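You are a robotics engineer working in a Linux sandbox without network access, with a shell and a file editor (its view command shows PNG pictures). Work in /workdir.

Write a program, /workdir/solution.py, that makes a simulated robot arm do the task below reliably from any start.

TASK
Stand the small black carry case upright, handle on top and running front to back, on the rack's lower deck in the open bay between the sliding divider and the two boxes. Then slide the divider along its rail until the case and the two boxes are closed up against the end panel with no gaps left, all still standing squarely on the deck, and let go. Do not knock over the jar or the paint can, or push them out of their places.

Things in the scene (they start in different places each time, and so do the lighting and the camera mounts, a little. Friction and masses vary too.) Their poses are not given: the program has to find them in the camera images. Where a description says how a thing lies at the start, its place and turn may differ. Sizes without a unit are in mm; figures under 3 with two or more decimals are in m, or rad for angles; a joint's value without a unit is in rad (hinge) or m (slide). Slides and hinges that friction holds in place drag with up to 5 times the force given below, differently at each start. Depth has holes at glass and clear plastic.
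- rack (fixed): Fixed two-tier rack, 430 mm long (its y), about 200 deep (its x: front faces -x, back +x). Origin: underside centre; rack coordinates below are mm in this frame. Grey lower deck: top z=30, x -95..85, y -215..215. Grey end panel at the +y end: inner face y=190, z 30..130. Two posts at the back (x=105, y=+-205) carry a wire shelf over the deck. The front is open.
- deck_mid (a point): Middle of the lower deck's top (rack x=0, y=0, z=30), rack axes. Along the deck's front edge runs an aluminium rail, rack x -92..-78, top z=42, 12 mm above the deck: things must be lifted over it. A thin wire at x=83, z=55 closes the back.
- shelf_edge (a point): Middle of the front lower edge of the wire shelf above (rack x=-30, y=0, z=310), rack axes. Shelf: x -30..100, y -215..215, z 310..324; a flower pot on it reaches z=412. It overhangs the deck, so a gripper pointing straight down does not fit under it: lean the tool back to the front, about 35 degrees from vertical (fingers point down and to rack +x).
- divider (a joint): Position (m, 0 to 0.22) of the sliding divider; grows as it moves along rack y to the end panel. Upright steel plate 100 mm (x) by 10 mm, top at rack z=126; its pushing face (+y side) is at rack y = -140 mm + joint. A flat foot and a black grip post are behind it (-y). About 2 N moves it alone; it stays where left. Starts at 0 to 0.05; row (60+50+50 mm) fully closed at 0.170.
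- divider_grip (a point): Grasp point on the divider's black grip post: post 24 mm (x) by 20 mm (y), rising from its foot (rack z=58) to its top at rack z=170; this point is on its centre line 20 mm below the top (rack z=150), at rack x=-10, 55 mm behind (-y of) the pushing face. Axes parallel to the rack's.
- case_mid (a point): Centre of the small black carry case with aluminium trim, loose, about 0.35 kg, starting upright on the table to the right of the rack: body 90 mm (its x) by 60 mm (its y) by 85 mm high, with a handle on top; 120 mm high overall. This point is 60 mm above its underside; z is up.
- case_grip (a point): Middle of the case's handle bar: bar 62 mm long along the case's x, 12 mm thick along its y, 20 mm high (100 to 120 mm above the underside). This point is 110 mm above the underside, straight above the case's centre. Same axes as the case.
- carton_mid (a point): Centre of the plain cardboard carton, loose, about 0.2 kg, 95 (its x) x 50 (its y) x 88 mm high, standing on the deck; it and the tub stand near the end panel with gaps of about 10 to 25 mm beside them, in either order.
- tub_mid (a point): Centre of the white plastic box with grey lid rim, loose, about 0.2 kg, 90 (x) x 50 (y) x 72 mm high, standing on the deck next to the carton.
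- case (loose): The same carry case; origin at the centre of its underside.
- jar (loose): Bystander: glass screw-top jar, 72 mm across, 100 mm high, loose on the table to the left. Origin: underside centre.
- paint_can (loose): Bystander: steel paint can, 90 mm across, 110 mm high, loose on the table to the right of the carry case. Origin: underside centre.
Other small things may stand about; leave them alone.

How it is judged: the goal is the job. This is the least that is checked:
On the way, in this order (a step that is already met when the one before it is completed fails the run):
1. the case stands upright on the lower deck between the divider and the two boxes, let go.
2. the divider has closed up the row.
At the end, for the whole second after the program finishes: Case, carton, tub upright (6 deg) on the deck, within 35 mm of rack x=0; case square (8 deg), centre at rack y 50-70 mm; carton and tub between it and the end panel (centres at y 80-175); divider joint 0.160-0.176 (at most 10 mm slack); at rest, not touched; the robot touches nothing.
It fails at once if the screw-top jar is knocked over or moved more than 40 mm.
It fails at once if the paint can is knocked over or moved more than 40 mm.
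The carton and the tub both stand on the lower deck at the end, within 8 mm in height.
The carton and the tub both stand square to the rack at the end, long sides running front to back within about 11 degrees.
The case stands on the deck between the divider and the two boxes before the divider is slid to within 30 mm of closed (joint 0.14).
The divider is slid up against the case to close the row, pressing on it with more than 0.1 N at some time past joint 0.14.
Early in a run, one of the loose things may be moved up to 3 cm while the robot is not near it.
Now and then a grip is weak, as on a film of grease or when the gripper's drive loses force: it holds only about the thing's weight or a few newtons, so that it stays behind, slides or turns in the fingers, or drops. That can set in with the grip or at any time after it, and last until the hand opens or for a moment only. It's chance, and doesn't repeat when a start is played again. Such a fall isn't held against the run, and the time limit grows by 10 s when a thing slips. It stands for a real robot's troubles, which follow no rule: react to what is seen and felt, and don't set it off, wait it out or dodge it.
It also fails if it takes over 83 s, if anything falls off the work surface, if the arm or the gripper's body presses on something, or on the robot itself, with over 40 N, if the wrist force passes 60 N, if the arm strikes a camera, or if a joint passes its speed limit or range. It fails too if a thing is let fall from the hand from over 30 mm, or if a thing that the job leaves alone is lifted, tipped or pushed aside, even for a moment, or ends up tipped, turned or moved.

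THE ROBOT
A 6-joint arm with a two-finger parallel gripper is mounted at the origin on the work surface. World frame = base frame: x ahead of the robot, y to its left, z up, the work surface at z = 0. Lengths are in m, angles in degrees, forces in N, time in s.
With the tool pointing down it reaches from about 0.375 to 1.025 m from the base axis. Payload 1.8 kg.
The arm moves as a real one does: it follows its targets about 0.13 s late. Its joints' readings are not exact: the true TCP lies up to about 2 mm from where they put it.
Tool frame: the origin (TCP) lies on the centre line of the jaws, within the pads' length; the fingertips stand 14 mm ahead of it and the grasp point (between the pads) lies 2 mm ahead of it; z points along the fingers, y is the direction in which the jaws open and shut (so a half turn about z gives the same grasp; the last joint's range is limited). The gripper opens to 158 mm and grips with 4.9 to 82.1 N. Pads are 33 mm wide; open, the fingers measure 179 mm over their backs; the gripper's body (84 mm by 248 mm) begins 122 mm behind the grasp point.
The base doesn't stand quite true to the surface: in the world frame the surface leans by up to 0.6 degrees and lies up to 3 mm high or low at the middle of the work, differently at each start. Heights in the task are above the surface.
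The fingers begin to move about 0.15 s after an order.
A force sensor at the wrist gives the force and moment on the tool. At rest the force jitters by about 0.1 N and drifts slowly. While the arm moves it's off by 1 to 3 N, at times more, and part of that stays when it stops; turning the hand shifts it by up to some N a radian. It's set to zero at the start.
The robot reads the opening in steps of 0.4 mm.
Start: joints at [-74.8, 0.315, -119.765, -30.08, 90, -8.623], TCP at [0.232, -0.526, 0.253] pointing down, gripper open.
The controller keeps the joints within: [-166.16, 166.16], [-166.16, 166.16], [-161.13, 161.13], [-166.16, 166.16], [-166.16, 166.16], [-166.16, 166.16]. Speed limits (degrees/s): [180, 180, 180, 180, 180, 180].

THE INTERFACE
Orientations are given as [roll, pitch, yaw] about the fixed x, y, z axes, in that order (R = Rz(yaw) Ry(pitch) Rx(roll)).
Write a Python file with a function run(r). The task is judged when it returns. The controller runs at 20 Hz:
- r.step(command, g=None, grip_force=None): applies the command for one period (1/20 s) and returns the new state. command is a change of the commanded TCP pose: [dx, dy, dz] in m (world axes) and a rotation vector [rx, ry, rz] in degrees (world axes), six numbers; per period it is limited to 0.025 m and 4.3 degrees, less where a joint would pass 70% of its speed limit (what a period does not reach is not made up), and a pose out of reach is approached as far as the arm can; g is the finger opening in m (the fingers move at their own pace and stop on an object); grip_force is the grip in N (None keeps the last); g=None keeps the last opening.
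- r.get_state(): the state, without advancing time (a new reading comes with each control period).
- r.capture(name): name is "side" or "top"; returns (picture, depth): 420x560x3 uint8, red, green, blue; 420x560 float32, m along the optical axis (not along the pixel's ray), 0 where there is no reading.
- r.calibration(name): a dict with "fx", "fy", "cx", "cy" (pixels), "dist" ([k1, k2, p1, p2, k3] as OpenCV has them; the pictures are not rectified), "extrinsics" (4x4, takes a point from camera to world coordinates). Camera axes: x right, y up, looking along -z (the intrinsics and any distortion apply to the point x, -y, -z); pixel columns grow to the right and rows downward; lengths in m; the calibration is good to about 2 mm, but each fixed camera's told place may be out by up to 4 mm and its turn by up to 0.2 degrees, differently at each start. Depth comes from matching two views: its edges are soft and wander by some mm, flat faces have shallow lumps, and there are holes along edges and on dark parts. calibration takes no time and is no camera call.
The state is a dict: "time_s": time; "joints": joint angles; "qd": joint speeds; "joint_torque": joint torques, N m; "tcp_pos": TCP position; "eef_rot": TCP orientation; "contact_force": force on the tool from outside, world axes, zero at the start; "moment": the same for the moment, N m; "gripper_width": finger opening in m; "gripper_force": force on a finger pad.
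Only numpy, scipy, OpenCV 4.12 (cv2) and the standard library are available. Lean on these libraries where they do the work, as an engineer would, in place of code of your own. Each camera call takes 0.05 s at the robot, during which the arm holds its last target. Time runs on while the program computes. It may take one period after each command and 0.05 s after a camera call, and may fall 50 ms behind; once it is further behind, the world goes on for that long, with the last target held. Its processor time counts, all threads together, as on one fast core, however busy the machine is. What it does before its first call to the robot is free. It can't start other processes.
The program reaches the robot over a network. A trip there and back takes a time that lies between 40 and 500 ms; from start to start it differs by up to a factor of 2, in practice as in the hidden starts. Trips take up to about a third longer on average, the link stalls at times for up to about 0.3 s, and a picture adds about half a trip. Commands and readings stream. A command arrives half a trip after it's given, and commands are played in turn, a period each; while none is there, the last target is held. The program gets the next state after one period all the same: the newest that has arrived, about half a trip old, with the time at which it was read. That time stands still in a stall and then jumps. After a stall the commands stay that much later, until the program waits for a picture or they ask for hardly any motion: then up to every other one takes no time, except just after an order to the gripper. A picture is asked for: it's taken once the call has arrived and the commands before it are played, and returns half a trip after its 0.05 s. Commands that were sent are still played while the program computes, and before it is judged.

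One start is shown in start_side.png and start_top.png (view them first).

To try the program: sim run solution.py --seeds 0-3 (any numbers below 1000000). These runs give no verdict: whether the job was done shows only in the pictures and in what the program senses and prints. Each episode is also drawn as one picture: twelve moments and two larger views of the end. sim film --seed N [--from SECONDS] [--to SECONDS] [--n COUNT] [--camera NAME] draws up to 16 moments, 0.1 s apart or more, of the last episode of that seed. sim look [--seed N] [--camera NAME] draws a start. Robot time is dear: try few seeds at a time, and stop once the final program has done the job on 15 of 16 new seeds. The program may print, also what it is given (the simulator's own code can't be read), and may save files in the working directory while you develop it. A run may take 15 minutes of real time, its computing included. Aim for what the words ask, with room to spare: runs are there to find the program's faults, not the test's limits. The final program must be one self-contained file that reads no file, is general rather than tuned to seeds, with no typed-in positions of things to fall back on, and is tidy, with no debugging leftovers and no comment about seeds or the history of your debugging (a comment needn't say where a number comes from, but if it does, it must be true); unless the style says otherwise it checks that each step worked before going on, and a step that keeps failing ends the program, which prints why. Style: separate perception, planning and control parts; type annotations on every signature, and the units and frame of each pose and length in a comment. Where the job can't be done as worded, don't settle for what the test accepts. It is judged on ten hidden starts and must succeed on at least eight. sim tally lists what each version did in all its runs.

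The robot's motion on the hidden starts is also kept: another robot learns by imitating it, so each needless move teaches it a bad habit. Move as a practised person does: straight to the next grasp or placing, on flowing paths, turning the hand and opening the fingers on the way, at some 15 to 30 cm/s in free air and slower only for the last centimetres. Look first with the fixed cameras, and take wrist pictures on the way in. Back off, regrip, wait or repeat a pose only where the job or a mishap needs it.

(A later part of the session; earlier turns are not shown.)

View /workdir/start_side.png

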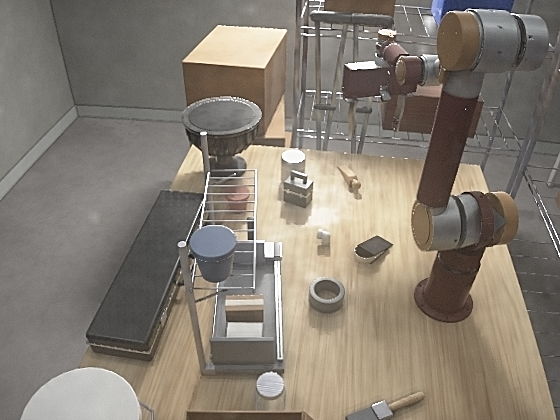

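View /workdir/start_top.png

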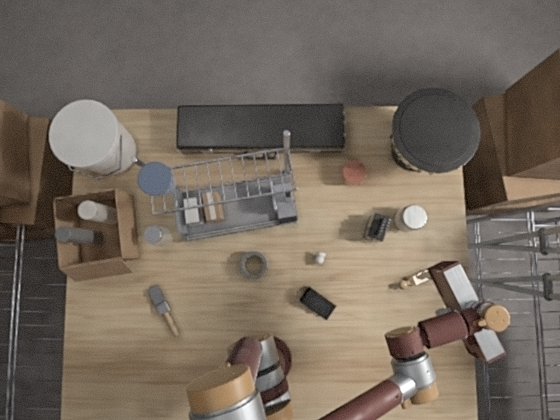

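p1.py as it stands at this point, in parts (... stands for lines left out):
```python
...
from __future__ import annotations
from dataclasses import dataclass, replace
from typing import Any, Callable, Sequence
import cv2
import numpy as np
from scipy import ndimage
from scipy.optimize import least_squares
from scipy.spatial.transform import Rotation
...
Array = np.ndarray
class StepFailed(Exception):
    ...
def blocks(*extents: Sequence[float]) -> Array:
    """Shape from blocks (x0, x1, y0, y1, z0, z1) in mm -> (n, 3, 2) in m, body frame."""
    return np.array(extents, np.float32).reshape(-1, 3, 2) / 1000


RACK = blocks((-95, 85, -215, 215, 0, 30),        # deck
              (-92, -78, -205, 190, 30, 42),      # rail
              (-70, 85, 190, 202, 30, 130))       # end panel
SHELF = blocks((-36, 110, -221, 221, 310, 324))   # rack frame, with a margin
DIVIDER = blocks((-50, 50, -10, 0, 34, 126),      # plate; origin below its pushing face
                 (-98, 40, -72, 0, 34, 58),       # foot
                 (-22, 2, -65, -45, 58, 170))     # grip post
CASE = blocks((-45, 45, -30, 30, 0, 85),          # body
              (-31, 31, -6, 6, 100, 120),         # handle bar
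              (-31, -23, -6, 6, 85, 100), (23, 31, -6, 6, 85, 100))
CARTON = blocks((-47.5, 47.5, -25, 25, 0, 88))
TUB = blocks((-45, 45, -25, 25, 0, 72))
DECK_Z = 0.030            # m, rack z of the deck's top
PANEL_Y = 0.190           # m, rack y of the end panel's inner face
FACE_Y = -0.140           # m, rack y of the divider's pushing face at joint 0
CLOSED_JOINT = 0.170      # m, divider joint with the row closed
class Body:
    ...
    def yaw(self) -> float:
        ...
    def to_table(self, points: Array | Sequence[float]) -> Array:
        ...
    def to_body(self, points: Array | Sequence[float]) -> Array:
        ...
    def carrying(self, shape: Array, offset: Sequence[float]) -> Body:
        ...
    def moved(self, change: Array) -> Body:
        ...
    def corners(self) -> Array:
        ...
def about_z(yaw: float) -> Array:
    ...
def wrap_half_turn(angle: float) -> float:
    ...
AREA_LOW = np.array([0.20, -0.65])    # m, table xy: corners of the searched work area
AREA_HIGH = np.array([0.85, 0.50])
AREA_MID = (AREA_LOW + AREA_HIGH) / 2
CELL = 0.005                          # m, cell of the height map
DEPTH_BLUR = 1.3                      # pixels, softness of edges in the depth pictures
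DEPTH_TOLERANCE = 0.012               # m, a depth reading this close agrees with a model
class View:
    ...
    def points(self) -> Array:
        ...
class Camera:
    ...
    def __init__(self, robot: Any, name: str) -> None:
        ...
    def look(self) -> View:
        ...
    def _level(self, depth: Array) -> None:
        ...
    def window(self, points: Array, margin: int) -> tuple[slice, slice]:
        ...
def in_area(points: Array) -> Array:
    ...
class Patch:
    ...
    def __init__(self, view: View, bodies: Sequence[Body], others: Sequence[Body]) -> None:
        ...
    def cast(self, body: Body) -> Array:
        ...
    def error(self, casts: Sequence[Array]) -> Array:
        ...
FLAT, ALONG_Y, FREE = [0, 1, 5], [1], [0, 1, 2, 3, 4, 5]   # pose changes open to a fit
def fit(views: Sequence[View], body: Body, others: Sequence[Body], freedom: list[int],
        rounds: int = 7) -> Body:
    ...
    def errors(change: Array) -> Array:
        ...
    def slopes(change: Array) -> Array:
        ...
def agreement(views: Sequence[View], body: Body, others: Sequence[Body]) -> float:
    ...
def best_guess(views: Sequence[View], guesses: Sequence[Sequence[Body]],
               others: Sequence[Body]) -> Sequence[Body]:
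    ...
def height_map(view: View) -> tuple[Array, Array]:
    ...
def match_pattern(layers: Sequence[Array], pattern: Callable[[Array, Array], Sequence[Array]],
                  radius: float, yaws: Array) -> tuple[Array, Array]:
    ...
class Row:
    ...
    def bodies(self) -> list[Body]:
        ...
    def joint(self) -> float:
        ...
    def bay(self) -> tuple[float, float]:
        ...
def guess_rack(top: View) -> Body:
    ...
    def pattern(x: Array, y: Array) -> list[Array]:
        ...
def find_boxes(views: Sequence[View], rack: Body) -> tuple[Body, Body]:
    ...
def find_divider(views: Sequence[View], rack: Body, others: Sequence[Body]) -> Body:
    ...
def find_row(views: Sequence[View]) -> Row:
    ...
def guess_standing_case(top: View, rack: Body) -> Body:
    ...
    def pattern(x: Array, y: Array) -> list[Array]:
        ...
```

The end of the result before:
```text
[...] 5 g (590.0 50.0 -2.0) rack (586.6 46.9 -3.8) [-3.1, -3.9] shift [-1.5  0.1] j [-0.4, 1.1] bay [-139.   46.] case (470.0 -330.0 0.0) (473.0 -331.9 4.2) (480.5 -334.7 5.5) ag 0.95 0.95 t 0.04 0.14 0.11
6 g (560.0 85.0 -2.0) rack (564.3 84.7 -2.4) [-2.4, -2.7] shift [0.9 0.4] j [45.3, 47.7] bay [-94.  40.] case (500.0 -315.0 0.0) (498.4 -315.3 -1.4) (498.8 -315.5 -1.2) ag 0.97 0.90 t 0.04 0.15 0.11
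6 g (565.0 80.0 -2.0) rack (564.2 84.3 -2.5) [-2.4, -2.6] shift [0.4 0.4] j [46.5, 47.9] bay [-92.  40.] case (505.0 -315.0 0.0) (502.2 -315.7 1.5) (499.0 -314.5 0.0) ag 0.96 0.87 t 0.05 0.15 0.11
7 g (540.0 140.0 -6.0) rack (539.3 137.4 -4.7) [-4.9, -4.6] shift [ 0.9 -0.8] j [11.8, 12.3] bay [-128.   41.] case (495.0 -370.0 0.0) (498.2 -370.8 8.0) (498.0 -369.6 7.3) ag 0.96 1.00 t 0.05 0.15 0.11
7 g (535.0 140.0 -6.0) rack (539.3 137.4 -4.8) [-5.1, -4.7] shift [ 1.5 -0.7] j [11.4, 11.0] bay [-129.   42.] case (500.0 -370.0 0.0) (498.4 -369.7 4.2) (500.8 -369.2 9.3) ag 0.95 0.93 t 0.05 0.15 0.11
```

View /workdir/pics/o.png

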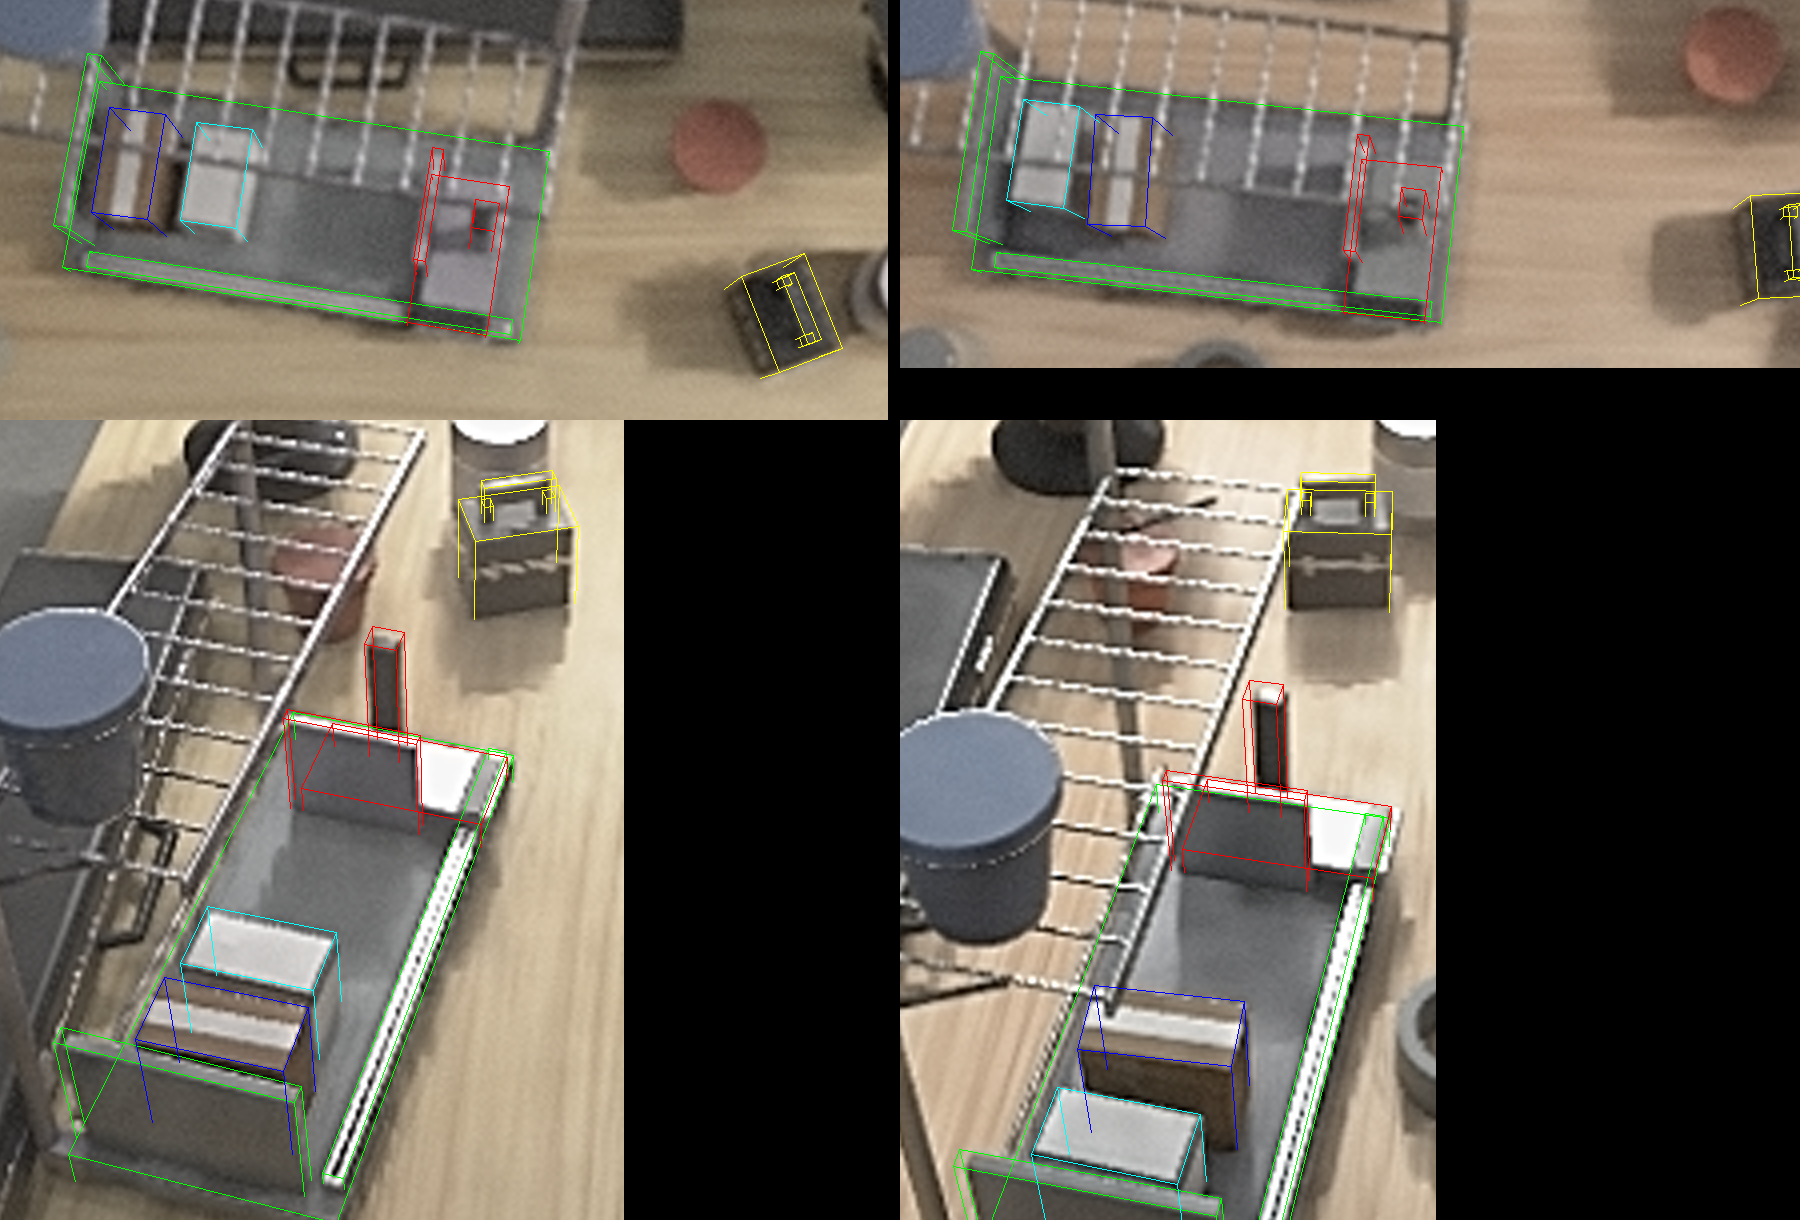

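```bash
cd /workdir; sed -i 's/(-70, 85, 190, 202, 30, 130))/(-75, 80, 190, 202, 30, 130))/' p1.py
cat > p2.py <<'E'


def track_case(views: Sequence[View], case: Body, others: Sequence[Body]) -> Body:
    """The case, which is within a few centimetres of where it was thought to be."""
    shifts = np.arange(-0.03, 0.031, 0.01)
    guess, = best_guess(views, [[case.carrying(CASE, (x, y, 0))] for x in shifts for y in shifts],
                        others)
    return fit(views, guess, others, FLAT)


# ======================================================================================
# Planning
# ======================================================================================
# A hand pose is (x, y, z, yaw, lean): the TCP in m, table frame, then the hand's heading and
# its lean from the vertical in rad. The jaws stay level; the fingers lean towards the heading.

PERIOD = 0.05                         # s
LEAN = np.radians(33)                 # rad, lean for working under the shelf
ELBOW_LIMIT = np.radians(158)         # rad, the joint's range less a margin
FAST, CARRY, NEAR, FEEL = 0.28, 0.20, 0.11, 0.014   # m/s
TURN_RATE = np.radians(55)            # rad/s
HANDLE = np.array([0, 0, 0.111])      # m, case frame: TCP when holding the handle
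POST = np.array([-0.011, -0.055, 0.155])   # m, divider frame: TCP when holding the post
HANDLE_WIDTH, POST_WIDTH = 0.012, 0.020    # m, between the jaws
OPENING = 0.046                       # m, jaws when reaching for either

Leg = tuple[Array, float]             # hand pose to pass, and speed (m/s) on the way there


def hand_pose(position: Array, yaw: float, lean: float) -> Array:
    """Hand pose from a TCP position (m, table frame), a heading and a lean (rad)."""
    return np.r_[position, yaw, lean]


def finger_axis(poses: Array) -> Array:
    """Unit vectors along the fingers, table frame."""
    yaw, lean = poses[..., 3], poses[..., 4]
    return np.stack([np.sin(lean) * np.cos(yaw), np.sin(lean) * np.sin(yaw), -np.cos(lean)], -1)


def backed_off(pose: Array, distance: float) -> Array:
    """The hand pose drawn back along the fingers by `distance` (m)."""
    return pose - np.r_[distance * finger_axis(pose), 0, 0]


def raised(pose: Array, height: float) -> Array:
    """The hand pose lifted by `height` (m)."""
    return pose + [0, 0, height, 0, 0]


def elbow_angle(poses: Array) -> Array:
    """How far the elbow folds (rad) at hand poses. Links (m) are fitted to joint readings."""
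    shoulder_z, upper_arm, forearm, side_offset, wrist, hand = (
        0.3041, 0.4517, 0.423, 0.0862, 0.200, 0.2913)
    fingers = finger_axis(poses)
    centre = poses[..., :3] - hand * fingers
    x, y = centre[..., 0], centre[..., 1]
    base = np.arctan2(y, x) - np.arcsin(np.minimum(side_offset / np.hypot(x, y), 1))
    sideways = np.stack([-np.sin(base), np.cos(base), np.zeros_like(base)], -1)
    link = np.cross(fingers, sideways)
    link *= wrist / np.linalg.norm(link, axis=-1, keepdims=True)
    span = np.sum((centre - link - side_offset * sideways - [0, 0, shoulder_z]) ** 2, axis=-1)
    return np.arccos(np.clip((span - upper_arm ** 2 - forearm ** 2) / (2 * upper_arm * forearm),
                             -1, 1))


def reachable(poses: Array) -> Array:
    """The hand poses with their lean eased as far as the elbow needs near the robot's base."""
    trials = np.repeat(poses[..., None, :], 80, axis=-2)
    trials[..., 4] *= np.linspace(0, 1, 80)
    eased = poses.copy()
    eased[..., 4] *= np.cumprod(elbow_angle(trials) < ELBOW_LIMIT, axis=-1).mean(axis=-1)
    return eased


def trajectory(start: Array, legs: Sequence[Leg]) -> Array:
    """One hand pose per period along the legs, with rounded corners and soft starts and stops."""
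    poses, times = [start], [0.0]
    for pose, speed in legs:
        change = reachable(pose) - reachable(poses[-1])
        times.append(times[-1] + max(np.linalg.norm(change[:3]) / speed,
                                     np.linalg.norm(change[3:]) / TURN_RATE, 1e-3))
        poses.append(pose)
    ticks = np.arange(0, times[-1] + PERIOD, PERIOD)
    path = reachable(np.column_stack([np.interp(ticks, times, column)
                                      for column in np.transpose(poses)]))
    path[0] = start
    window = np.hanning(11)[1:-1]
    path = np.pad(path, ((len(window) // 2 - 1, len(window) // 2), (0, 0)), mode="edge")
    return ndimage.convolve1d(path, window / window.sum(), axis=0, mode="nearest")


def plan_place(row: Row) -> Array:
    """Hand pose with the case standing in the middle of the bay."""
    face, boxes = row.bay
    if boxes - face < 0.075:
        raise StepFailed("the bay is too narrow for the case")
    spot = row.rack.to_table(HANDLE + [-0.004, (face + boxes) / 2, DECK_Z])
    return reachable(hand_pose(spot, row.rack.yaw, LEAN))


def plan_grasp(case: Body, lean: float) -> Array:
    """Hand pose on the handle of the standing case, leaning by `lean` (rad) if the arm can."""
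    return reachable(hand_pose(case.to_table(HANDLE), wrap_half_turn(case.yaw), lean))


def plan_carry(grasp: Array, place: Array, row: Row) -> list[Leg]:
    """Carry the case round the front of the divider and over the rail to just above the deck."""
    def over(x: float, y: float, underside: float) -> Array:   # m, rack frame
        return hand_pose(row.rack.to_table(HANDLE + [x, y, underside]), *place[3:])

    face = row.bay[0]
    bay_y = row.rack.to_body(place[:3])[1]
    return [(raised(grasp, 0.060), CARRY),
            (over(-0.120, face - 0.055, 0.078), CARRY),
            (over(-0.120, min(face + 0.040, bay_y), 0.078), CARRY),
            (over(-0.080, bay_y, 0.074), CARRY),
            (over(-0.028, bay_y, 0.060), NEAR),
            (raised(place, 0.016), NEAR),
            (raised(place, 0.006), NEAR / 2)]


def plan_post(row: Row, joint: float) -> Array:
    """Hand pose on the grip post at divider position `joint` (m); one lean for the whole rail."""
    def at(position: float) -> Array:
        return hand_pose(row.rack.to_table(POST + [0, FACE_Y + position, 0]), row.rack.yaw, LEAN)

    rail = np.linspace(at(0), at(CLOSED_JOINT), 8)
    return hand_pose(at(joint)[:3], row.rack.yaw, reachable(rail)[:, 4].min())


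# ======================================================================================
# Control
# ======================================================================================

START_TARGET = np.array([0.232, -0.526, 0.253, np.radians(-66.177), 0])   # hand pose, world
GRIP_FORCE = 35.0         # N
BUMP_FORCE = 15.0         # N, change of force that stops a move in free air


class Arm:
    """Streams hand poses to the robot and reports what the hand feels."""

    def __init__(self, robot: Any, surface: Array) -> None:
        """`surface` is dz/dx, dz/dy and z (m) of the work surface at AREA_MID, world frame."""
        self.robot, self.surface = robot, surface
        self.state = robot.get_state()
        self.target = raised(START_TARGET, -self._surface_z(START_TARGET))   # hand pose

    def _surface_z(self, position: Array) -> float:
        """World z (m) of the work surface below a position (m, world or table frame)."""
        return float(self.surface @ np.r_[position[:2] - AREA_MID, 1])

    @property
    def position(self) -> Array:
        """Measured TCP, m, table frame."""
        tcp = np.asarray(self.state["tcp_pos"])
        return tcp - [0, 0, self._surface_z(tcp)]

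    @property
    def force(self) -> Array:
        """Force on the hand, N, world axes."""
        return np.asarray(self.state["contact_force"])

    def holds(self, width: float) -> bool:
        """Whether the jaws stand at about `width` (m)."""
        return abs(self.state["gripper_width"] - width) < 0.005

    def _step(self, pose: Array, opening: float | None = None, force: float | None = None) -> None:
        """Command a hand pose, and optionally the jaws (m, N), for one period."""
        shift = pose[:3] - self.target[:3]
        shift[2] += self.surface[:2] @ shift[:2]
        old, new = (Rotation.from_euler("xyz", [np.pi, -p[4], p[3]]) for p in (self.target, pose))
        self.state = self.robot.step(np.r_[shift, (new * old.inv()).as_rotvec(degrees=True)],
                                     opening, force)
        self.target = pose

    def move(self, legs: Sequence[Leg], opening: float | None = None,
             until: Callable[[], bool] = lambda: False) -> bool:
        """Follow the legs. If `until` comes true, halt where it did and return True."""
        for pose in trajectory(self.target, legs):
            self._step(pose, opening)
            opening = None
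            if until():
                halt = hand_pose(self.position, *pose[3:])
                steps = int(np.linalg.norm(halt - pose) / 0.012) + 1
                for back in np.linspace(pose, halt, steps + 1)[1:]:
                    self._step(back)
                return True
        return False

    def travel(self, legs: Sequence[Leg], opening: float | None = None) -> bool:
        """Move through free air; False if the hand met something and halted."""
        start = self.force
        return not self.move(legs, opening,
                             lambda: bool(np.linalg.norm(self.force - start) > BUMP_FORCE))

    def wait(self, done: Callable[[], bool], timeout: float) -> bool:
        """Hold still until `done`, for at most `timeout` (s)."""
        for _ in range(round(timeout / PERIOD)):
            if done():
                return True
            self._step(self.target)
        return done()

    def grip(self, width: float, force: float = GRIP_FORCE) -> bool:
        """Close the jaws with `force` (N); True once they press on a thing `width` (m) thick."""
        self._step(self.target, 0.0, force)
        return self.wait(lambda: self.holds(width) and self.state["gripper_force"] > force / 2, 1.2)

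    def release(self, opening: float = OPENING) -> None:
        """Open the jaws to `opening` (m)."""
        self._step(self.target, opening)
        if not self.wait(lambda: self.state["gripper_width"] > opening - 0.018, 2.0):
            raise StepFailed("the jaws do not open")


# ======================================================================================
# The job
# ======================================================================================

def run(r: Any) -> None:
    cams = [Camera(r, "top"), Camera(r, "side")]
    views = [c.look() for c in cams]
    row = find_row(views)
    case = fit(views, guess_standing_case(views[0], row.rack), row.bodies, FLAT)
    arm = Arm(r, np.mean([c.surface for c in cams], axis=0) * [1, 1, 0.25])
    place = plan_place(row)
    arm.travel([(backed_off(plan_grasp(case, place[4]), 0.10), FAST)], OPENING)
    v = cams[0].look()
    c2 = track_case([v], case, row.bodies)
    print('case', case.position, c2.position, case.yaw, c2.yaw, agreement([v], c2, row.bodies), row.joint, row.bay, place)
    grasp = plan_grasp(c2, place[4])
    arm.travel([(backed_off(grasp, .04), CARRY), (grasp, NEAR)])
    print(arm.grip(HANDLE_WIDTH))
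    arm.travel(plan_carry(grasp, place, row))
    f = arm.force
    print(arm.move([(raised(place, -.01), FEEL)], until=lambda: arm.force[2] > f[2] + 4), arm.position - place[:3])
    arm.release()
    post = plan_post(row, row.joint)
    arm.travel([(backed_off(arm.target, .07), CARRY), (backed_off(post, .06), CARRY)])
    v = [c.look() for c in cams]
    arm.travel([(post, NEAR)])
    print(arm.grip(POST_WIDTH))
    f = arm.force
    print(arm.move([(plan_post(row, .16), NEAR), (plan_post(row, .18), FEEL)], until=lambda: -arm.force @ row.rack.axes[:, 1] > 25))
    print(row.rack.to_body(arm.position) - POST - [0, FACE_Y, 0])
    arm.release()
    arm.travel([(backed_off(arm.target, .10), CARRY)])
    v = [c.look() for c in cams]
E
cat > logw.py <<'E'

_run = run
def run(r):
    import pickle
    class W:
        def __init__(s): s.L=[];s.I=[];s.p=np.array([.232,-.526,.253]);s.g=.158
        def step(s,c,g=None,f=None):
            st=r.step(c,g,f);s.p=s.p+c[:3];s.g=s.g if g is None else g;s.L.append((s.p,s.g,st));return st
        def capture(s,n):
            x=r.capture(n);s.I.append((n,r.get_state()['time_s'],x));return x
        def get_state(s): return r.get_state()
        def calibration(s,n): return r.calibration(n)
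    w=W()
    try: _run(w)
    finally:
        cal={n:r.calibration(n) for n in('top','side')};key='%.5f'%cal['top']['extrinsics'][0,3]
        pickle.dump((w.L,w.I,cal),open('/workdir/data/r%s.pkl'%key,'wb'));print('KEY',key,'elbow',min(s['joints'][2] for _,_,s in w.L).round(1))
E
cat > show.py <<'E'
import pickle,sys,numpy as np
np.set_printoptions(suppress=True,linewidth=200)
L,I,c=pickle.load(open(f'data/r{sys.argv[1]}.pkl','rb'));a,b,k=map(float,sys.argv[2:5])
for p,g,s in L[::int(k)]:
    if a<=s['time_s']<=b:print('%.2f'%s['time_s'],(s['tcp_pos']*1000).round(1),((p-s['tcp_pos'])*1000).round(1),'L%.0f'%-s['eef_rot'][1],s['contact_force'].round(1),g,'%.1f %.1f'%(s['gripper_width']*1000,s['gripper_force']))
E
cat p1.py p2.py logw.py > dev.py; sim run dev.py --seeds 1; python3 show.py 0.36492 2 30 2
```

```text
seed 1: stopped at 18.59 s: the force at the wrist passed 60 N (18.59 s, 0.35 s of it while the program computed)
  peaks (forces smoothed over 0.04 s; joint_speed as a share of its limit): {'wrist_N': 63.46, 'joint_speed': 0.49}
  printed:
    case [ 0.48889324 -0.32334053  0.        ] [ 0.48860674 -0.32227894  0.        ] 0.06487034449880034 0.16981373825683277 0.9331742243436754 0.01514772952913078 (-0.12485227047086923, 0.05235832014224285) [0.53599223 0.07438187 0.141      0.16104568 0.57595865]
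    True
    True [ 0.01078556 -0.00292917  0.02087117]
    False
    False
    [-0.00066141  0.17937394 -0.00176853]
seed 1 drawn, picture: /workdir/pics/film_10_1.png
1 run
Traceback (most recent call last):
  File "/workdir/show.py", line 3, in <module>
    L,I,c=pickle.load(open(f'data/r{sys.argv[1]}.pkl','rb'));a,b,k=map(float,sys.argv[2:5])
                      ~~~~^^^^^^^^^^^^^^^^^^^^^^^^^^^^^^^^^
FileNotFoundError: [Errno 2] No such file or directory: 'data/r0.36492.pkl'
```

View /workdir/pics/film_10_1.png

```bash
cd /workdir; sim film --help; sim film --seed 1 --from 8 --to 13 --n 12 --camera side
```

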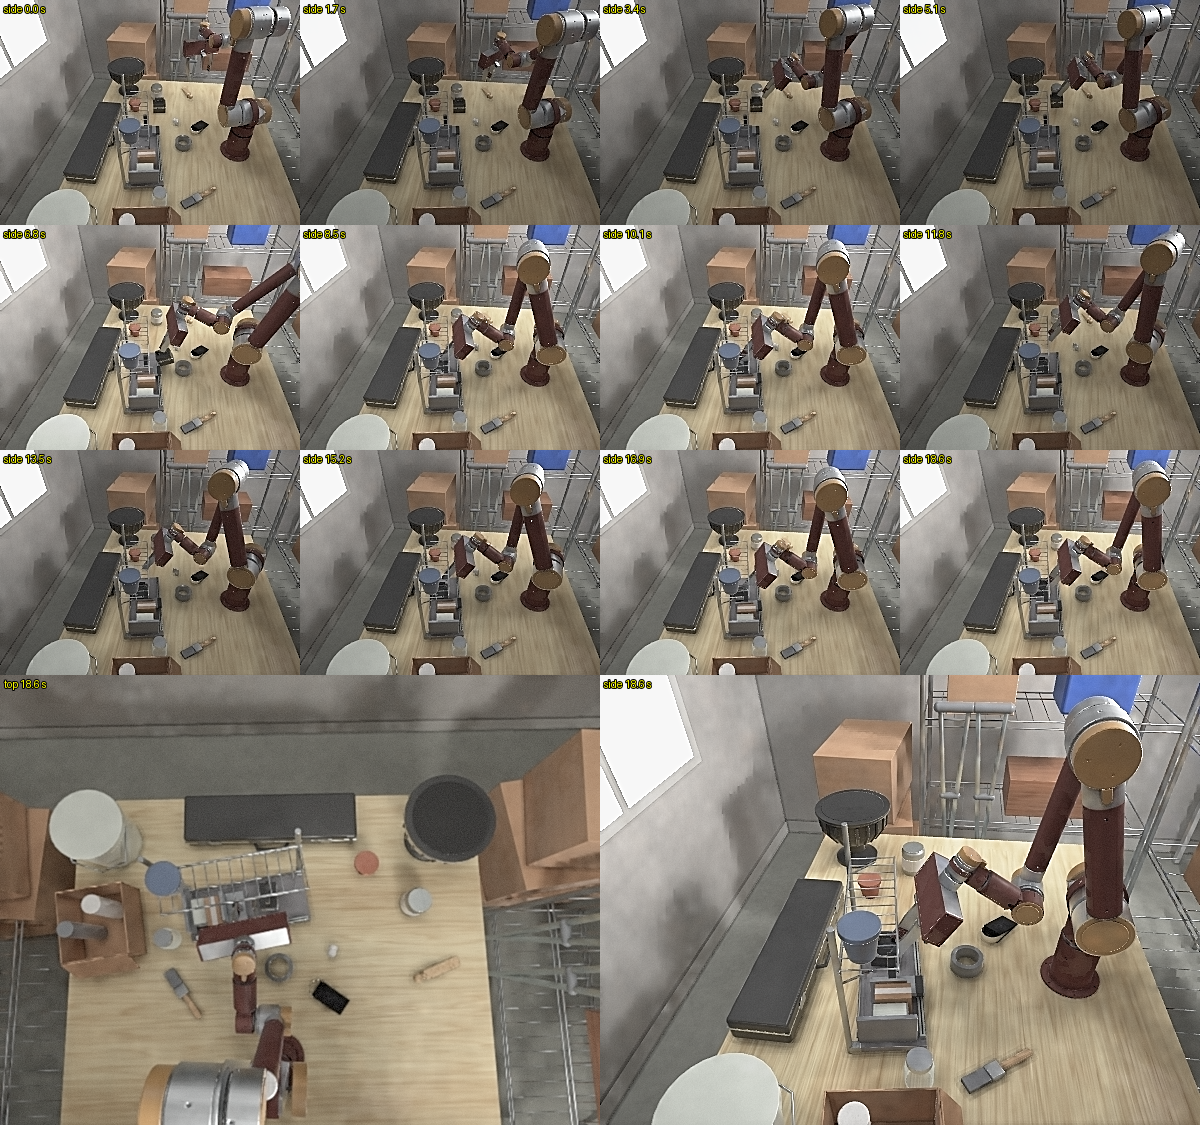

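```text
usage: sim film [-h] [--seed SEED] [--from START] [--to STOP] [--n N]
                [--camera CAMERA]

options:
  -h, --help       show this help message and exit
  --seed SEED
  --from START
  --to STOP
  --n N
  --camera CAMERA
picture: /workdir/pics/part_0_1.png
```

View /workdir/pics/part_0_1.png

```bash
cd /workdir; cat > logw.py <<'E'

_run = run
def run(r):
    import pickle
    cal={n:r.calibration(n) for n in('top','side')};key='%.5f'%cal['top']['extrinsics'][0,3];print('KEY',key)
    F=open('/workdir/data/r%s.pkl'%key,'wb')
    def put(*x): pickle.dump(x,F);F.flush()
    put('c',cal)
    class W:
        def __init__(s): s.p=np.array([.232,-.526,.253]);s.g=.158
        def step(s,c,g=None,f=None):
            if 'HOOK' in globals(): g,f=HOOK(s,r.get_state(),g,f)
            st=r.step(c,g,f);s.p=s.p+c[:3];s.g=s.g if g is None else g;put('L',(s.p,s.g,st));return st
        def capture(s,n):
            x=r.capture(n);put('I',(n,r.get_state()['time_s'],x));return x
        def get_state(s): return r.get_state()
        def calibration(s,n): return r.calibration(n)
    _run(W())
E
cat > show.py <<'E'
import pickle,sys,numpy as np
np.set_printoptions(suppress=True,linewidth=200)
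def load(k):
    F=open(f'data/r{k}.pkl','rb');D={'L':[],'I':[],'c':[]}
    while True:
        try:a,b=pickle.load(F)
        except Exception:return D['L'],D['I'],D['c'][0]
        D[a].append(b)
if __name__=='__main__':
  L,I,c=load(sys.argv[1]);a,b,k=map(float,sys.argv[2:5])
  for p,g,s in L[::int(k)]:
    if a<=s['time_s']<=b:print('%.2f'%s['time_s'],(s['tcp_pos']*1000).round(1),((p-s['tcp_pos'])*1000).round(1),'L%.0f E%.0f'%(-s['eef_rot'][1],-s['joints'][2]),s['contact_force'].round(1),g,'%.1f %.1f'%(s['gripper_width']*1000,s['gripper_force']))
E
cat p1.py p2.py logw.py > dev.py; sim run dev.py --seeds 1; python3 show.py 0.36492 2 30 2
```

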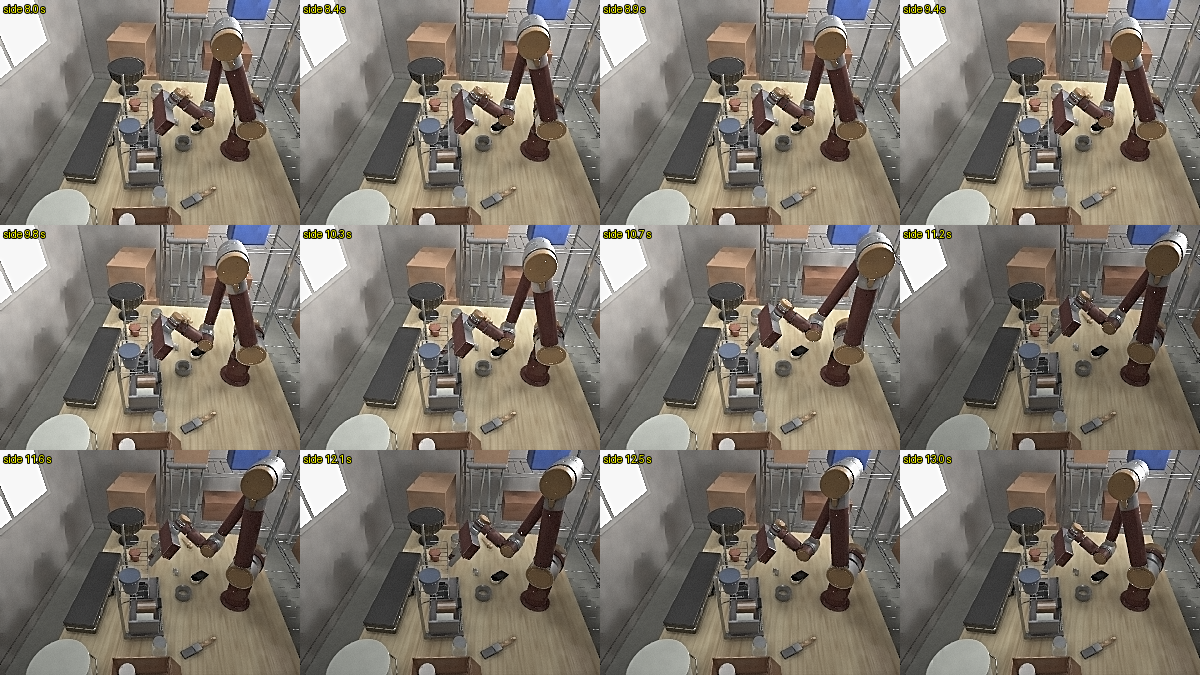

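```text
seed 1: ran (18.98 s, 0.33 s of it while the program computed)
  peaks (forces smoothed over 0.04 s; joint_speed as a share of its limit): {'wrist_N': 19.95, 'joint_speed': 0.44}
  printed:
    KEY 0.36492
    case [ 0.48889324 -0.32334053  0.        ] [ 0.49012801 -0.32277931  0.        ] 0.06487034449880034 0.16210856830257223 0.9639175257731959 0.01514772952913078 (-0.12485227047086923, 0.05235832014224285) [0.53599223 0.07438187 0.141      0.16104568 0.57595865]
    True
    True [ 0.00165392  0.00018623 -0.00217254]
    True
    False
    [ 1.06557109e-04  1.67705493e-01 -5.08576284e-04]
seed 1 drawn, picture: /workdir/pics/film_11_1.png
1 run
2.04 [ 361.6 -397.8  216.2] [ 36.2  34.7 -10.2] L21 E143 [-0.8  1.3 -0.8] 0.046 45.9 0.0
2.14 [ 375.9 -383.8  212.1] [ 36.1  34.8 -10.2] L24 E145 [-0.1  2.8 -1.5] 0.046 45.9 0.0
2.24 [ 390.4 -370.   208. ] [34.  33.1 -9.7] L26 E146 [ 1.4  2.  -1.9] 0.046 45.9 0.0
2.33 [ 403.5 -357.3  204.2] [28.4 27.8 -8. ] L28 E146 [-0.2  1.  -0.6] 0.046 45.9 0.0
2.44 [ 417.5 -343.5  199.8] [16.9 16.4 -4.2] L30 E147 [-0.6  0.5 -1.2] 0.046 45.9 0.0
2.54 [ 426.5 -334.5  196.7] [ 8.   7.6 -1.2] L32 E147 [-0.   1.6 -1.4] 0.046 45.9 0.0
2.86 [ 434.2 -327.9  195.6] [ 1.  1. -1.] L33 E147 [-0.2  1.  -1.3] 0.046 45.9 0.0
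2.96 [ 434.5 -327.5  195.4] [ 4.2  0.7 -5.9] L33 E147 [-0.7  0.9 -1. ] 0.046 45.9 0.0
3.06 [ 435.1 -327.2  194.8] [ 11.2   0.5 -16.8] L33 E147 [-0.7  0.6 -0.7] 0.046 45.9 0.0
3.17 [ 437.6 -325.8  190. ] [ 19.1  -0.7 -27.4] L33 E147 [-0.9  0.9  0.7] 0.046 45.9 0.0
3.26 [ 442.4 -324.2  179.8] [ 23.9  -1.8 -31.7] L33 E147 [-0.5  1.9 -1.2] 0.046 45.9 0.0
3.37 [ 452.5 -324.4  165. ] [ 21.5  -0.9 -28.4] L33 E146 [-1.1  0.4 -1.5] 0.046 45.9 0.0
3.47 [ 461.8 -324.   149.5] [ 18.4  -0.5 -22.6] L33 E145 [-0.2  0.9 -1.3] 0.046 45.9 0.0
3.56 [ 469.3 -323.4  137.6] [ 16.1  -0.2 -19. ] L33 E144 [-0.7  0.5 -2. ] 0.046 45.9 0.0
3.67 [ 477.  -322.9  127. ] [ 11.7  -0.1 -13.6] L33 E144 [-1.3 -0.3 -1.3] 0.046 45.9 0.2
3.77 [ 482.9 -321.7  118.5] [ 7.  -1.1 -7. ] L33 E143 [-0.1  0.5 -0.9] 0.046 45.9 0.5
3.87 [ 486.7 -321.2  112.1] [ 3.5 -1.5 -0.8] L33 E143 [-0.7 -0.  -1.4] 0.046 45.9 0.5
3.97 [ 488.9 -321.5  109.7] [ 1.3 -1.3  1.5] L33 E143 [-0.7  0.3 -1.8] 0.0 45.9 0.2
4.06 [ 489.9 -321.4  109.8] [ 0.2 -1.4  1.5] L33 E143 [-0.2  1.1 -1.2] 0.0 45.9 0.0
4.17 [ 490.5 -322.2  110.7] [-0.3 -0.6  0.6] L33 E143 [-0.4  0.2 -0.1] 0.0 41.2 0.5
4.27 [ 490.9 -323.3  111.6] [-0.8  0.5 -0.3] L33 E143 [-0.2 -0.5  0.7] 0.0 16.1 0.7
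4.36 [ 490.2 -321.6  109.9] [-0.1 -1.2  1.6] L33 E143 [-0.6  3.3 -3.9] 0.0 11.8 35.0
4.47 [ 489.8 -323.3  110.3] [0.4 0.6 4.3] L33 E143 [-1.4 -0.1 -1.4] 0.0 11.8 35.0
4.56 [ 490.1 -322.6  110.2] [ 0.  -0.2 14.4] L33 E143 [-0.1  1.3 -3.2] 0.0 11.8 35.0
4.67 [ 489.6 -322.7  110.5] [ 0.5  0.1 30.8] L33 E143 [ 0.5  0.7 -5.4] 0.0 11.8 35.0
4.76 [ 488.7 -321.9  115.3] [ 0.8  2.3 42.9] L33 E143 [-0.   0.4 -6.3] 0.0 11.8 35.0
4.87 [ 488.6 -321.6  130.6] [-1.  11.8 38.4] L33 E143 [-0.3  1.1 -5.2] 0.0 11.8 35.0
4.96 [ 488.9 -320.7  147.5] [-4.5 27.5 25.9] L33 E143 [-1.4 -0.9 -3.8] 0.0 11.8 35.0
5.07 [ 490.3 -316.6  166.4] [-9.6 42.8  8.7] L33 E143 [-0.2 -1.7 -1.9] 0.0 11.8 35.0
5.17 [ 488.2 -303.   174.4] [-11.3  48.8   2.2] L33 E144 [ 0.  -0.7 -1.7] 0.0 11.8 35.0
5.27 [ 482.7 -282.4  173.2] [-9.6 47.8  5. ] L33 E146 [-0.2  1.  -6.1] 0.0 11.8 35.0
5.37 [ 479.  -262.6  174.8] [-9.7 47.6  4.9] L33 E148 [-0.5  0.4 -4.3] 0.0 11.8 35.0
5.47 [ 475.5 -243.3  176.6] [-9.8 47.8  4.6] L33 E150 [-0.5  0.7 -4.1] 0.0 11.8 35.0
5.57 [ 471.7 -223.6  178.1] [-9.9 47.7  4.6] L33 E152 [ 1.6  1.4 -3.5] 0.0 11.8 35.0
5.67 [ 468.1 -204.1  179.8] [-10.   47.8   4.5] L33 E154 [ 0.   0.3 -4.4] 0.0 11.8 35.0
5.77 [ 464.  -184.4  180.9] [-9.7 47.7  4.9] L32 E156 [-0.5  1.3 -4.6] 0.0 11.8 35.0
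5.87 [ 460.7 -165.6  183.9] [-10.2  48.4   3.5] L32 E157 [-0.8  0.7 -4. ] 0.0 11.8 35.0
5.97 [ 457.8 -146.2  186.6] [-11.   48.6   2. ] L30 E158 [-1.6  0.3 -4.8] 0.0 11.8 35.0
6.07 [ 454.3 -126.   188.5] [-10.9  48.1   1. ] L28 E158 [ 0.3 -0.  -2.7] 0.0 11.8 35.0
6.17 [ 451.  -106.1  190.7] [-11.   48.   -0.9] L26 E158 [ 0.4  0.7 -3.8] 0.0 11.8 35.0
6.27 [447.4 -86.1 191.8] [-10.6  47.6  -2. ] L24 E158 [-0.1  1.  -3. ] 0.0 11.8 35.0
6.37 [444.  -66.1 192.4] [-10.1  47.4  -2.6] L23 E158 [-0.7  1.3 -4.9] 0.0 11.8 35.0
6.47 [440.9 -46.1 192.7] [-7.5 46.6 -3. ] L22 E158 [-0.1  0.7 -4.5] 0.0 11.8 35.0
6.57 [437.7 -26.  192.5] [-0.  44.9 -3.6] L21 E158 [-1.1  1.5 -4. ] 0.0 11.8 35.0
6.67 [436.3  -6.3 192.5] [ 9.8 42.6 -4.8] L20 E158 [-0.8  0.3 -2.6] 0.0 11.8 35.0
6.77 [436.7  13.2 191.2] [19.3 37.9 -5. ] L20 E158 [-2.   1.3 -4.4] 0.0 11.8 35.0
6.87 [444.1  30.6 191.4] [22.3 30.  -7.4] L21 E158 [ 0.6  1.5 -3.2] 0.0 11.8 35.0
6.97 [452.7  46.8 189.2] [24.1 17.8 -7.8] L22 E158 [-2.   2.5 -3.7] 0.0 11.8 35.0
7.07 [463.3  58.4 187.5] [24.   8.  -9.1] L24 E158 [ 0.2  1.5 -3.8] 0.0 11.8 35.0
7.17 [474.1  63.8 185.1] [23.6  4.3 -9.6] L26 E158 [-0.9  2.7 -4.3] 0.0 11.8 35.0
7.27 [485.4  66.3 182.7] [ 22.5   3.5 -10.6] L28 E158 [-0.   0.4 -4.1] 0.0 11.8 35.0
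7.37 [495.   67.9 178.5] [ 22.8   3.5 -10.8] L30 E158 [-0.6  0.4 -3. ] 0.0 11.8 35.0
7.47 [503.1  69.8 172.5] [ 23.6   3.1 -10.1] L31 E157 [-0.5  0.6 -3.8] 0.0 11.8 35.0
7.57 [513.4  71.  168.4] [ 19.5   2.8 -11.5] L32 E156 [-1.   0.3 -4.4] 0.0 11.8 35.0
7.67 [523.   73.1 164. ] [ 12.5   1.2 -12. ] L33 E155 [-0.4 -0.3 -4.2] 0.0 11.8 35.0
7.77 [530.7  75.1 159.4] [  5.3  -0.7 -10.7] L33 E154 [ 0.3  0.5 -3.3] 0.0 11.8 35.0
7.87 [534.9  75.2 154.4] [ 1.1 -0.8 -6.9] L33 E153 [-0.2  1.  -4.3] 0.0 11.8 35.0
7.97 [535.9  75.  149.9] [ 0.1 -0.6 -2.5] L33 E153 [ 0.2  1.2 -4.3] 0.0 11.8 35.0
8.07 [535.9  74.8 147.4] [ 0.  -0.4 -0.1] L33 E153 [-0.7  1.3 -4.5] 0.0 11.8 35.0
8.17 [536.1  74.7 147. ] [-0.1 -0.3 -0.2] L33 E153 [-0.3  1.  -4.1] 0.0 11.8 35.0
8.27 [536.3  74.6 147.1] [-0.3 -0.2 -1.2] L33 E153 [-0.4  1.  -4. ] 0.0 11.8 35.0
8.37 [536.4  74.5 146.9] [-0.4 -0.2 -2.3] L33 E153 [-0.5  1.  -3.7] 0.0 11.8 35.0
8.47 [536.4  74.5 146. ] [-0.4 -0.1 -2.9] L33 E153 [-0.3  1.  -4.1] 0.0 11.8 35.0
8.57 [536.3  74.4 144.7] [-0.3 -0.1 -2.9] L33 E153 [-0.4  1.  -4.1] 0.0 11.8 35.0
8.67 [536.3  74.4 143.1] [-0.3 -0.  -2.8] L33 E153 [-0.6  1.1 -4.2] 0.0 11.8 35.0
8.77 [536.3  74.4 141.7] [-0.3 -0.1 -2.8] L33 E153 [-0.2  0.9 -4.1] 0.0 11.8 35.0
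8.87 [536.3  74.4 140.3] [-0.3 -0.  -2.8] L33 E153 [-0.5  0.8 -3.9] 0.0 11.8 35.0
8.97 [536.8  74.5 139.7] [-0.8 -0.2 -3.6] L33 E153 [-0.8  0.7 -1.7] 0.0 11.8 35.0
9.07 [537.4  74.6 139.3] [-1.4 -0.2 -4.6] L33 E153 [-1.3  0.6  0.7] 0.0 11.8 35.0
9.17 [538.   74.6 139.1] [-0.6 -0.1  0.2] L33 E153 [-2.5 -0.1  6.3] 0.046 11.8 35.0
9.27 [538.4  74.7 138.5] [-1.1 -0.1  0.8] L34 E153 [-3.   0.2  7.4] 0.046 11.8 35.0
9.37 [538.3  74.9 138.5] [-0.9 -0.3  0.8] L33 E153 [0.3 1.2 0.2] 0.046 11.8 35.0
9.46 [537.4  74.2 137.4] [-0.1  0.4  1.9] L33 E153 [-0.8  1.  -1.7] 0.046 23.9 0.0
9.57 [537.6  74.2 137.9] [-0.3  0.4  1.5] L33 E153 [-0.4  0.8 -0.8] 0.046 43.1 0.0
9.66 [537.7  74.3 138.2] [-2.1 -0.   3.8] L33 E153 [-0.2  0.9 -0.8] 0.046 45.5 0.0
9.76 [537.7  74.3 138.5] [-7.5 -0.9 11.9] L33 E153 [-0.2  1.  -1. ] 0.046 45.9 0.0
9.87 [538.   74.1 140.8] [-16.9  -2.2  23.9] L33 E153 [ 0.7  0.9 -1.8] 0.046 45.9 0.0
9.97 [534.1  74.4 147.1] [-22.9  -5.2  33.4] L33 E154 [-0.2  0.8 -2.9] 0.046 45.9 0.0
10.07 [526.   74.8 159. ] [-21.4 -13.   33.4] L33 E155 [ 0.9  1.  -1.7] 0.046 45.9 0.0
10.17 [516.5  73.4 174.9] [-13.2 -25.7  23.5] L33 E156 [-0.9  2.1  0.2] 0.046 45.9 0.0
10.26 [509.4  69.  188.7] [ -4.1 -40.1  11.6] L33 E157 [-0.2  1.5  1. ] 0.046 45.9 0.0
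10.37 [505.6  57.1 199. ] [  2.5 -48.    2.3] L33 E158 [-0.7  1.6  0.5] 0.046 45.9 0.0
10.47 [506.1  40.1 202.3] [  4.8 -50.8   0.1] L33 E158 [ 0.1  1.  -0.2] 0.046 45.9 0.0
10.57 [506.   21.2 201.1] [  7.7 -51.6   2.3] L33 E158 [-0.5  1.2 -2. ] 0.046 45.9 0.0
10.67 [507.5   1.8 200.6] [  8.9 -51.3   3.7] L33 E157 [-1.   0.9 -1.2] 0.046 45.9 0.0
10.76 [510.2 -16.2 201.5] [  8.3 -48.1   3.6] L33 E157 [-0.9  1.8 -1.9] 0.046 45.9 0.0
10.87 [513.3 -37.2 202.5] [  6.3 -34.6   3. ] L33 E156 [-1.6  0.7 -0.8] 0.046 45.9 0.0
10.96 [515.6 -52.6 203.3] [  4.3 -21.    2.3] L33 E155 [-0.2  0.3  0.6] 0.046 45.9 0.0
11.50 [520.  -73.3 205.8] [-0.1 -0.4 -0.3] L33 E154 [-0.3  0.9 -1.1] 0.046 45.9 0.0
11.59 [520.1 -73.6 205.9] [ 0.7 -0.  -1.8] L33 E154 [-0.4  0.9 -1.1] 0.046 45.9 0.0
11.69 [520.2 -73.7 206. ] [ 3.6  0.7 -6.6] L33 E154 [-0.4  0.9 -1.2] 0.046 45.9 0.0
11.80 [520.5 -73.7 203.9] [  8.3   1.5 -12.3] L33 E154 [-0.1  1.4 -0.9] 0.046 45.9 0.0
11.89 [522.4 -74.7 200.6] [ 12.2   3.3 -18.1] L33 E154 [-1.1  1.4  0.3] 0.046 45.9 0.0
12.00 [527.4 -75.1 193.6] [ 13.1   4.8 -20.4] L33 E154 [ 0.2  0.2 -1. ] 0.046 45.9 0.0
12.09 [532.4 -74.7 185.1] [ 13.7   5.3 -20.5] L33 E153 [ 0.4  1.1 -1.9] 0.046 45.9 0.0
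12.19 [538.2 -74.1 175.5] [ 11.9   5.2 -17.2] L33 E153 [-0.9  1.4 -0.3] 0.046 45.9 0.0
12.29 [543.9 -73.2 166.2] [  8.    4.7 -10.6] L33 E152 [ 0.2  0.8 -1.1] 0.046 45.9 0.0
12.40 [548.6 -72.5 158. ] [ 3.5  4.  -2.9] L33 E151 [ 0.3  0.6 -1. ] 0.046 45.9 0.0
12.49 [550.8 -72.  154.4] [1.3 3.5 0.7] L33 E151 [-0.4  0.8 -1.2] 0.0 45.9 0.0
12.60 [552.  -70.6 154. ] [0.1 2.1 1. ] L33 E151 [-0.3  1.1 -0.9] 0.0 45.9 0.0
12.70 [552.5 -69.7 154.6] [-0.3  1.2  0.4] L33 E151 [-0.5  1.  -0.3] 0.0 41.2 0.0
12.80 [552.5 -69.9 154.7] [-0.4  1.4  0.3] L33 E151 [-1.3 -0.5 -0.2] 0.0 20.0 34.9
12.90 [552.5 -69.9 154.7] [-0.5  2.   0.3] L33 E151 [-0.5 -1.1 -0.4] 0.0 20.0 34.9
13.00 [552.5 -69.9 154.8] [-1.   5.3  0.3] L33 E151 [-1.1 -1.6  0.4] 0.0 20.0 34.9
13.10 [552.5 -69.8 154.8] [-2.2 12.8  0.3] L33 E151 [-0.9 -2.7 -1. ] 0.0 20.0 35.0
13.20 [552.3 -68.6 154.8] [-3.8 21.8  0.3] L33 E151 [-6.5 -4.5  0.9] 0.0 20.0 35.0
13.30 [551.6 -63.6 154.8] [-4.7 27.7  0.4] L33 E151 [-8.3 -5.1  1.8] 0.0 20.0 35.1
13.40 [550.  -54.4 154.8] [-5.  29.3  0.4] L33 E152 [-9.5 -5.4  1.8] 0.0 20.0 35.1
13.50 [548.3 -43.7 154.8] [-5.  29.5  0.4] L33 E152 [-10.8  -4.9   2.5] 0.0 20.0 35.1
13.60 [546.5 -32.8 154.8] [-5.  29.4  0.4] L33 E152 [-11.2  -5.8   2.7] 0.0 20.0 35.1
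13.70 [544.7 -21.8 154.8] [-5.  29.3  0.4] L33 E153 [-11.7  -5.6   2.5] 0.0 20.0 35.1
13.80 [542.9 -10.8 154.8] [-4.9 29.2  0.5] L33 E153 [-11.2  -5.2   3.1] 0.0 20.0 35.1
13.90 [541.2  -0.3 154.8] [-5.  29.5  0.5] L33 E153 [-12.1  -6.4   4. ] 0.0 20.0 35.1
13.99 [539.6   9.8 154.9] [-5.1 30.3  0.4] L33 E154 [-12.3  -6.2   4. ] 0.0 20.0 35.1
14.10 [537.6  21.8 154.8] [-4.9 29.1  0.5] L33 E154 [-13.3  -6.1   4.7] 0.0 20.0 35.1
14.20 [535.9  32.8 154.9] [-4.8 28.7  0.5] L33 E154 [-13.3  -6.6   5.6] 0.0 20.0 35.1
14.29 [534.2  42.9 154.9] [-4.6 27.   0.5] L33 E154 [-13.4  -4.7   4.9] 0.0 20.0 35.1
14.40 [532.3  54.4 154.9] [-3.5 20.4  0.5] L33 E154 [-14.3  -6.4   5.4] 0.0 20.0 35.1
14.50 [530.7  64.  154.9] [-2.2 13.   0.5] L33 E154 [-14.7  -5.3   3.8] 0.0 20.0 35.0
14.60 [529.7  70.2 154.9] [-1.5  8.2  0.5] L33 E154 [-13.7  -6.4   4.3] 0.0 20.0 35.1
14.70 [529.2  73.7 154.9] [-1.1  6.1  0.4] L33 E154 [-13.8  -6.6   4.6] 0.0 20.0 35.1
14.80 [528.9  75.3 154.9] [-1.1  5.9  0.5] L33 E154 [-13.7  -7.4   4.6] 0.0 20.0 35.1
14.89 [528.7  76.7 154.9] [-1.1  5.9  0.4] L33 E154 [-13.5  -7.2   4.6] 0.0 20.0 35.1
15.00 [528.4  78.1 154.9] [-1.1  5.8  0.5] L33 E154 [-13.2  -7.5   4.8] 0.0 20.0 35.1
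15.10 [528.2  79.6 154.9] [-1.1  5.8  0.4] L33 E154 [-13.3  -7.5   4.5] 0.0 20.0 35.1
15.20 [528.  81. 155.] [-1.1  5.7  0.4] L33 E154 [-12.9  -7.3   3.9] 0.0 20.0 35.1
15.30 [527.8  82.  155. ] [-1.1  6.1  0.4] L33 E154 [-12.5  -7.8   4. ] 0.0 20.0 35.1
15.40 [527.8  82.  154.9] [-1.3  7.5  0.4] L33 E154 [ -9.5 -10.    3.2] 0.0 20.0 35.3
15.50 [527.8  82.  155. ] [-1.6  8.8  0.4] L33 E154 [ -8.2 -11.7   2.6] 0.0 20.0 35.4
15.53 [527.8  82.  154.9] [-1.8 10.2  0.5] L33 E154 [ -6.2 -12.    1.3] 0.0 20.0 35.4
15.69 [527.8  82.1 154.9] [-1.9 11.3  0.5] L33 E154 [ -2.9 -14.6  -0.2] 0.0 20.0 35.6
15.80 [527.8  82.1 154.9] [-2.1 11.9  0.5] L33 E154 [ -2.2 -15.7  -0.4] 0.0 20.0 35.7
15.90 [527.8  82.1 154.9] [-2.1 12.1  0.5] L33 E154 [ -0.1 -17.1  -1.4] 0.0 20.0 35.8
15.99 [527.8  82.1 154.9] [-2.1 12.1  0.5] L33 E154 [  1.7 -18.4  -2.1] 0.046 20.4 35.9
16.09 [527.8  82.1 154.9] [-2.1 12.1  0.5] L33 E154 [  2.9 -19.1  -2.7] 0.046 20.4 35.9
16.20 [527.8  82.1 154.9] [-2.1 12.1  0.5] L33 E154 [  3.3 -19.1  -2.9] 0.046 20.4 35.9
16.30 [526.7  89.  154.8] [-1.   5.2  0.6] L33 E154 [-3.6 -3.4 -0.8] 0.046 34.5 2.5
16.40 [527.   94.1 155.5] [-1.9  0.   0.8] L33 E154 [ 0.4  0.3 -0.9] 0.046 44.7 0.4
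16.50 [526.7  94.7 155.5] [-5.  -1.1  6. ] L33 E154 [-0.4 -0.2 -0.6] 0.046 45.9 0.4
16.60 [526.7  94.8 155.5] [-12.4  -2.4  17.6] L33 E154 [-0.  -0.1 -1.2] 0.046 45.9 0.5
16.70 [524.9  94.5 159.1] [-20.7  -3.8  30. ] L33 E154 [ 2.1 -0.6 -3.2] 0.046 45.9 1.0
16.80 [518.3  93.5 167. ] [-24.8  -4.5  38.9] L33 E155 [ 3.4 -2.3 -5.5] 0.046 45.9 2.1
16.90 [508.9  92.4 181.1] [-25.7  -5.1  40.8] L33 E156 [ 2.7 -4.1 -4.8] 0.046 45.9 1.5
17.00 [498.3  94.5 198.9] [-22.5  -8.3  34.6] L32 E157 [-0.6  0.4  0. ] 0.046 45.9 0.0
17.10 [488.   93.5 216.3] [-15.5  -7.9  22.4] L32 E158 [-0.9  1.6 -0.8] 0.046 45.9 0.0
17.20 [479.9  92.3 231.5] [-8.  -6.8  8.1] L32 E158 [-0.9  1.4 -0.6] 0.046 45.9 0.0
```

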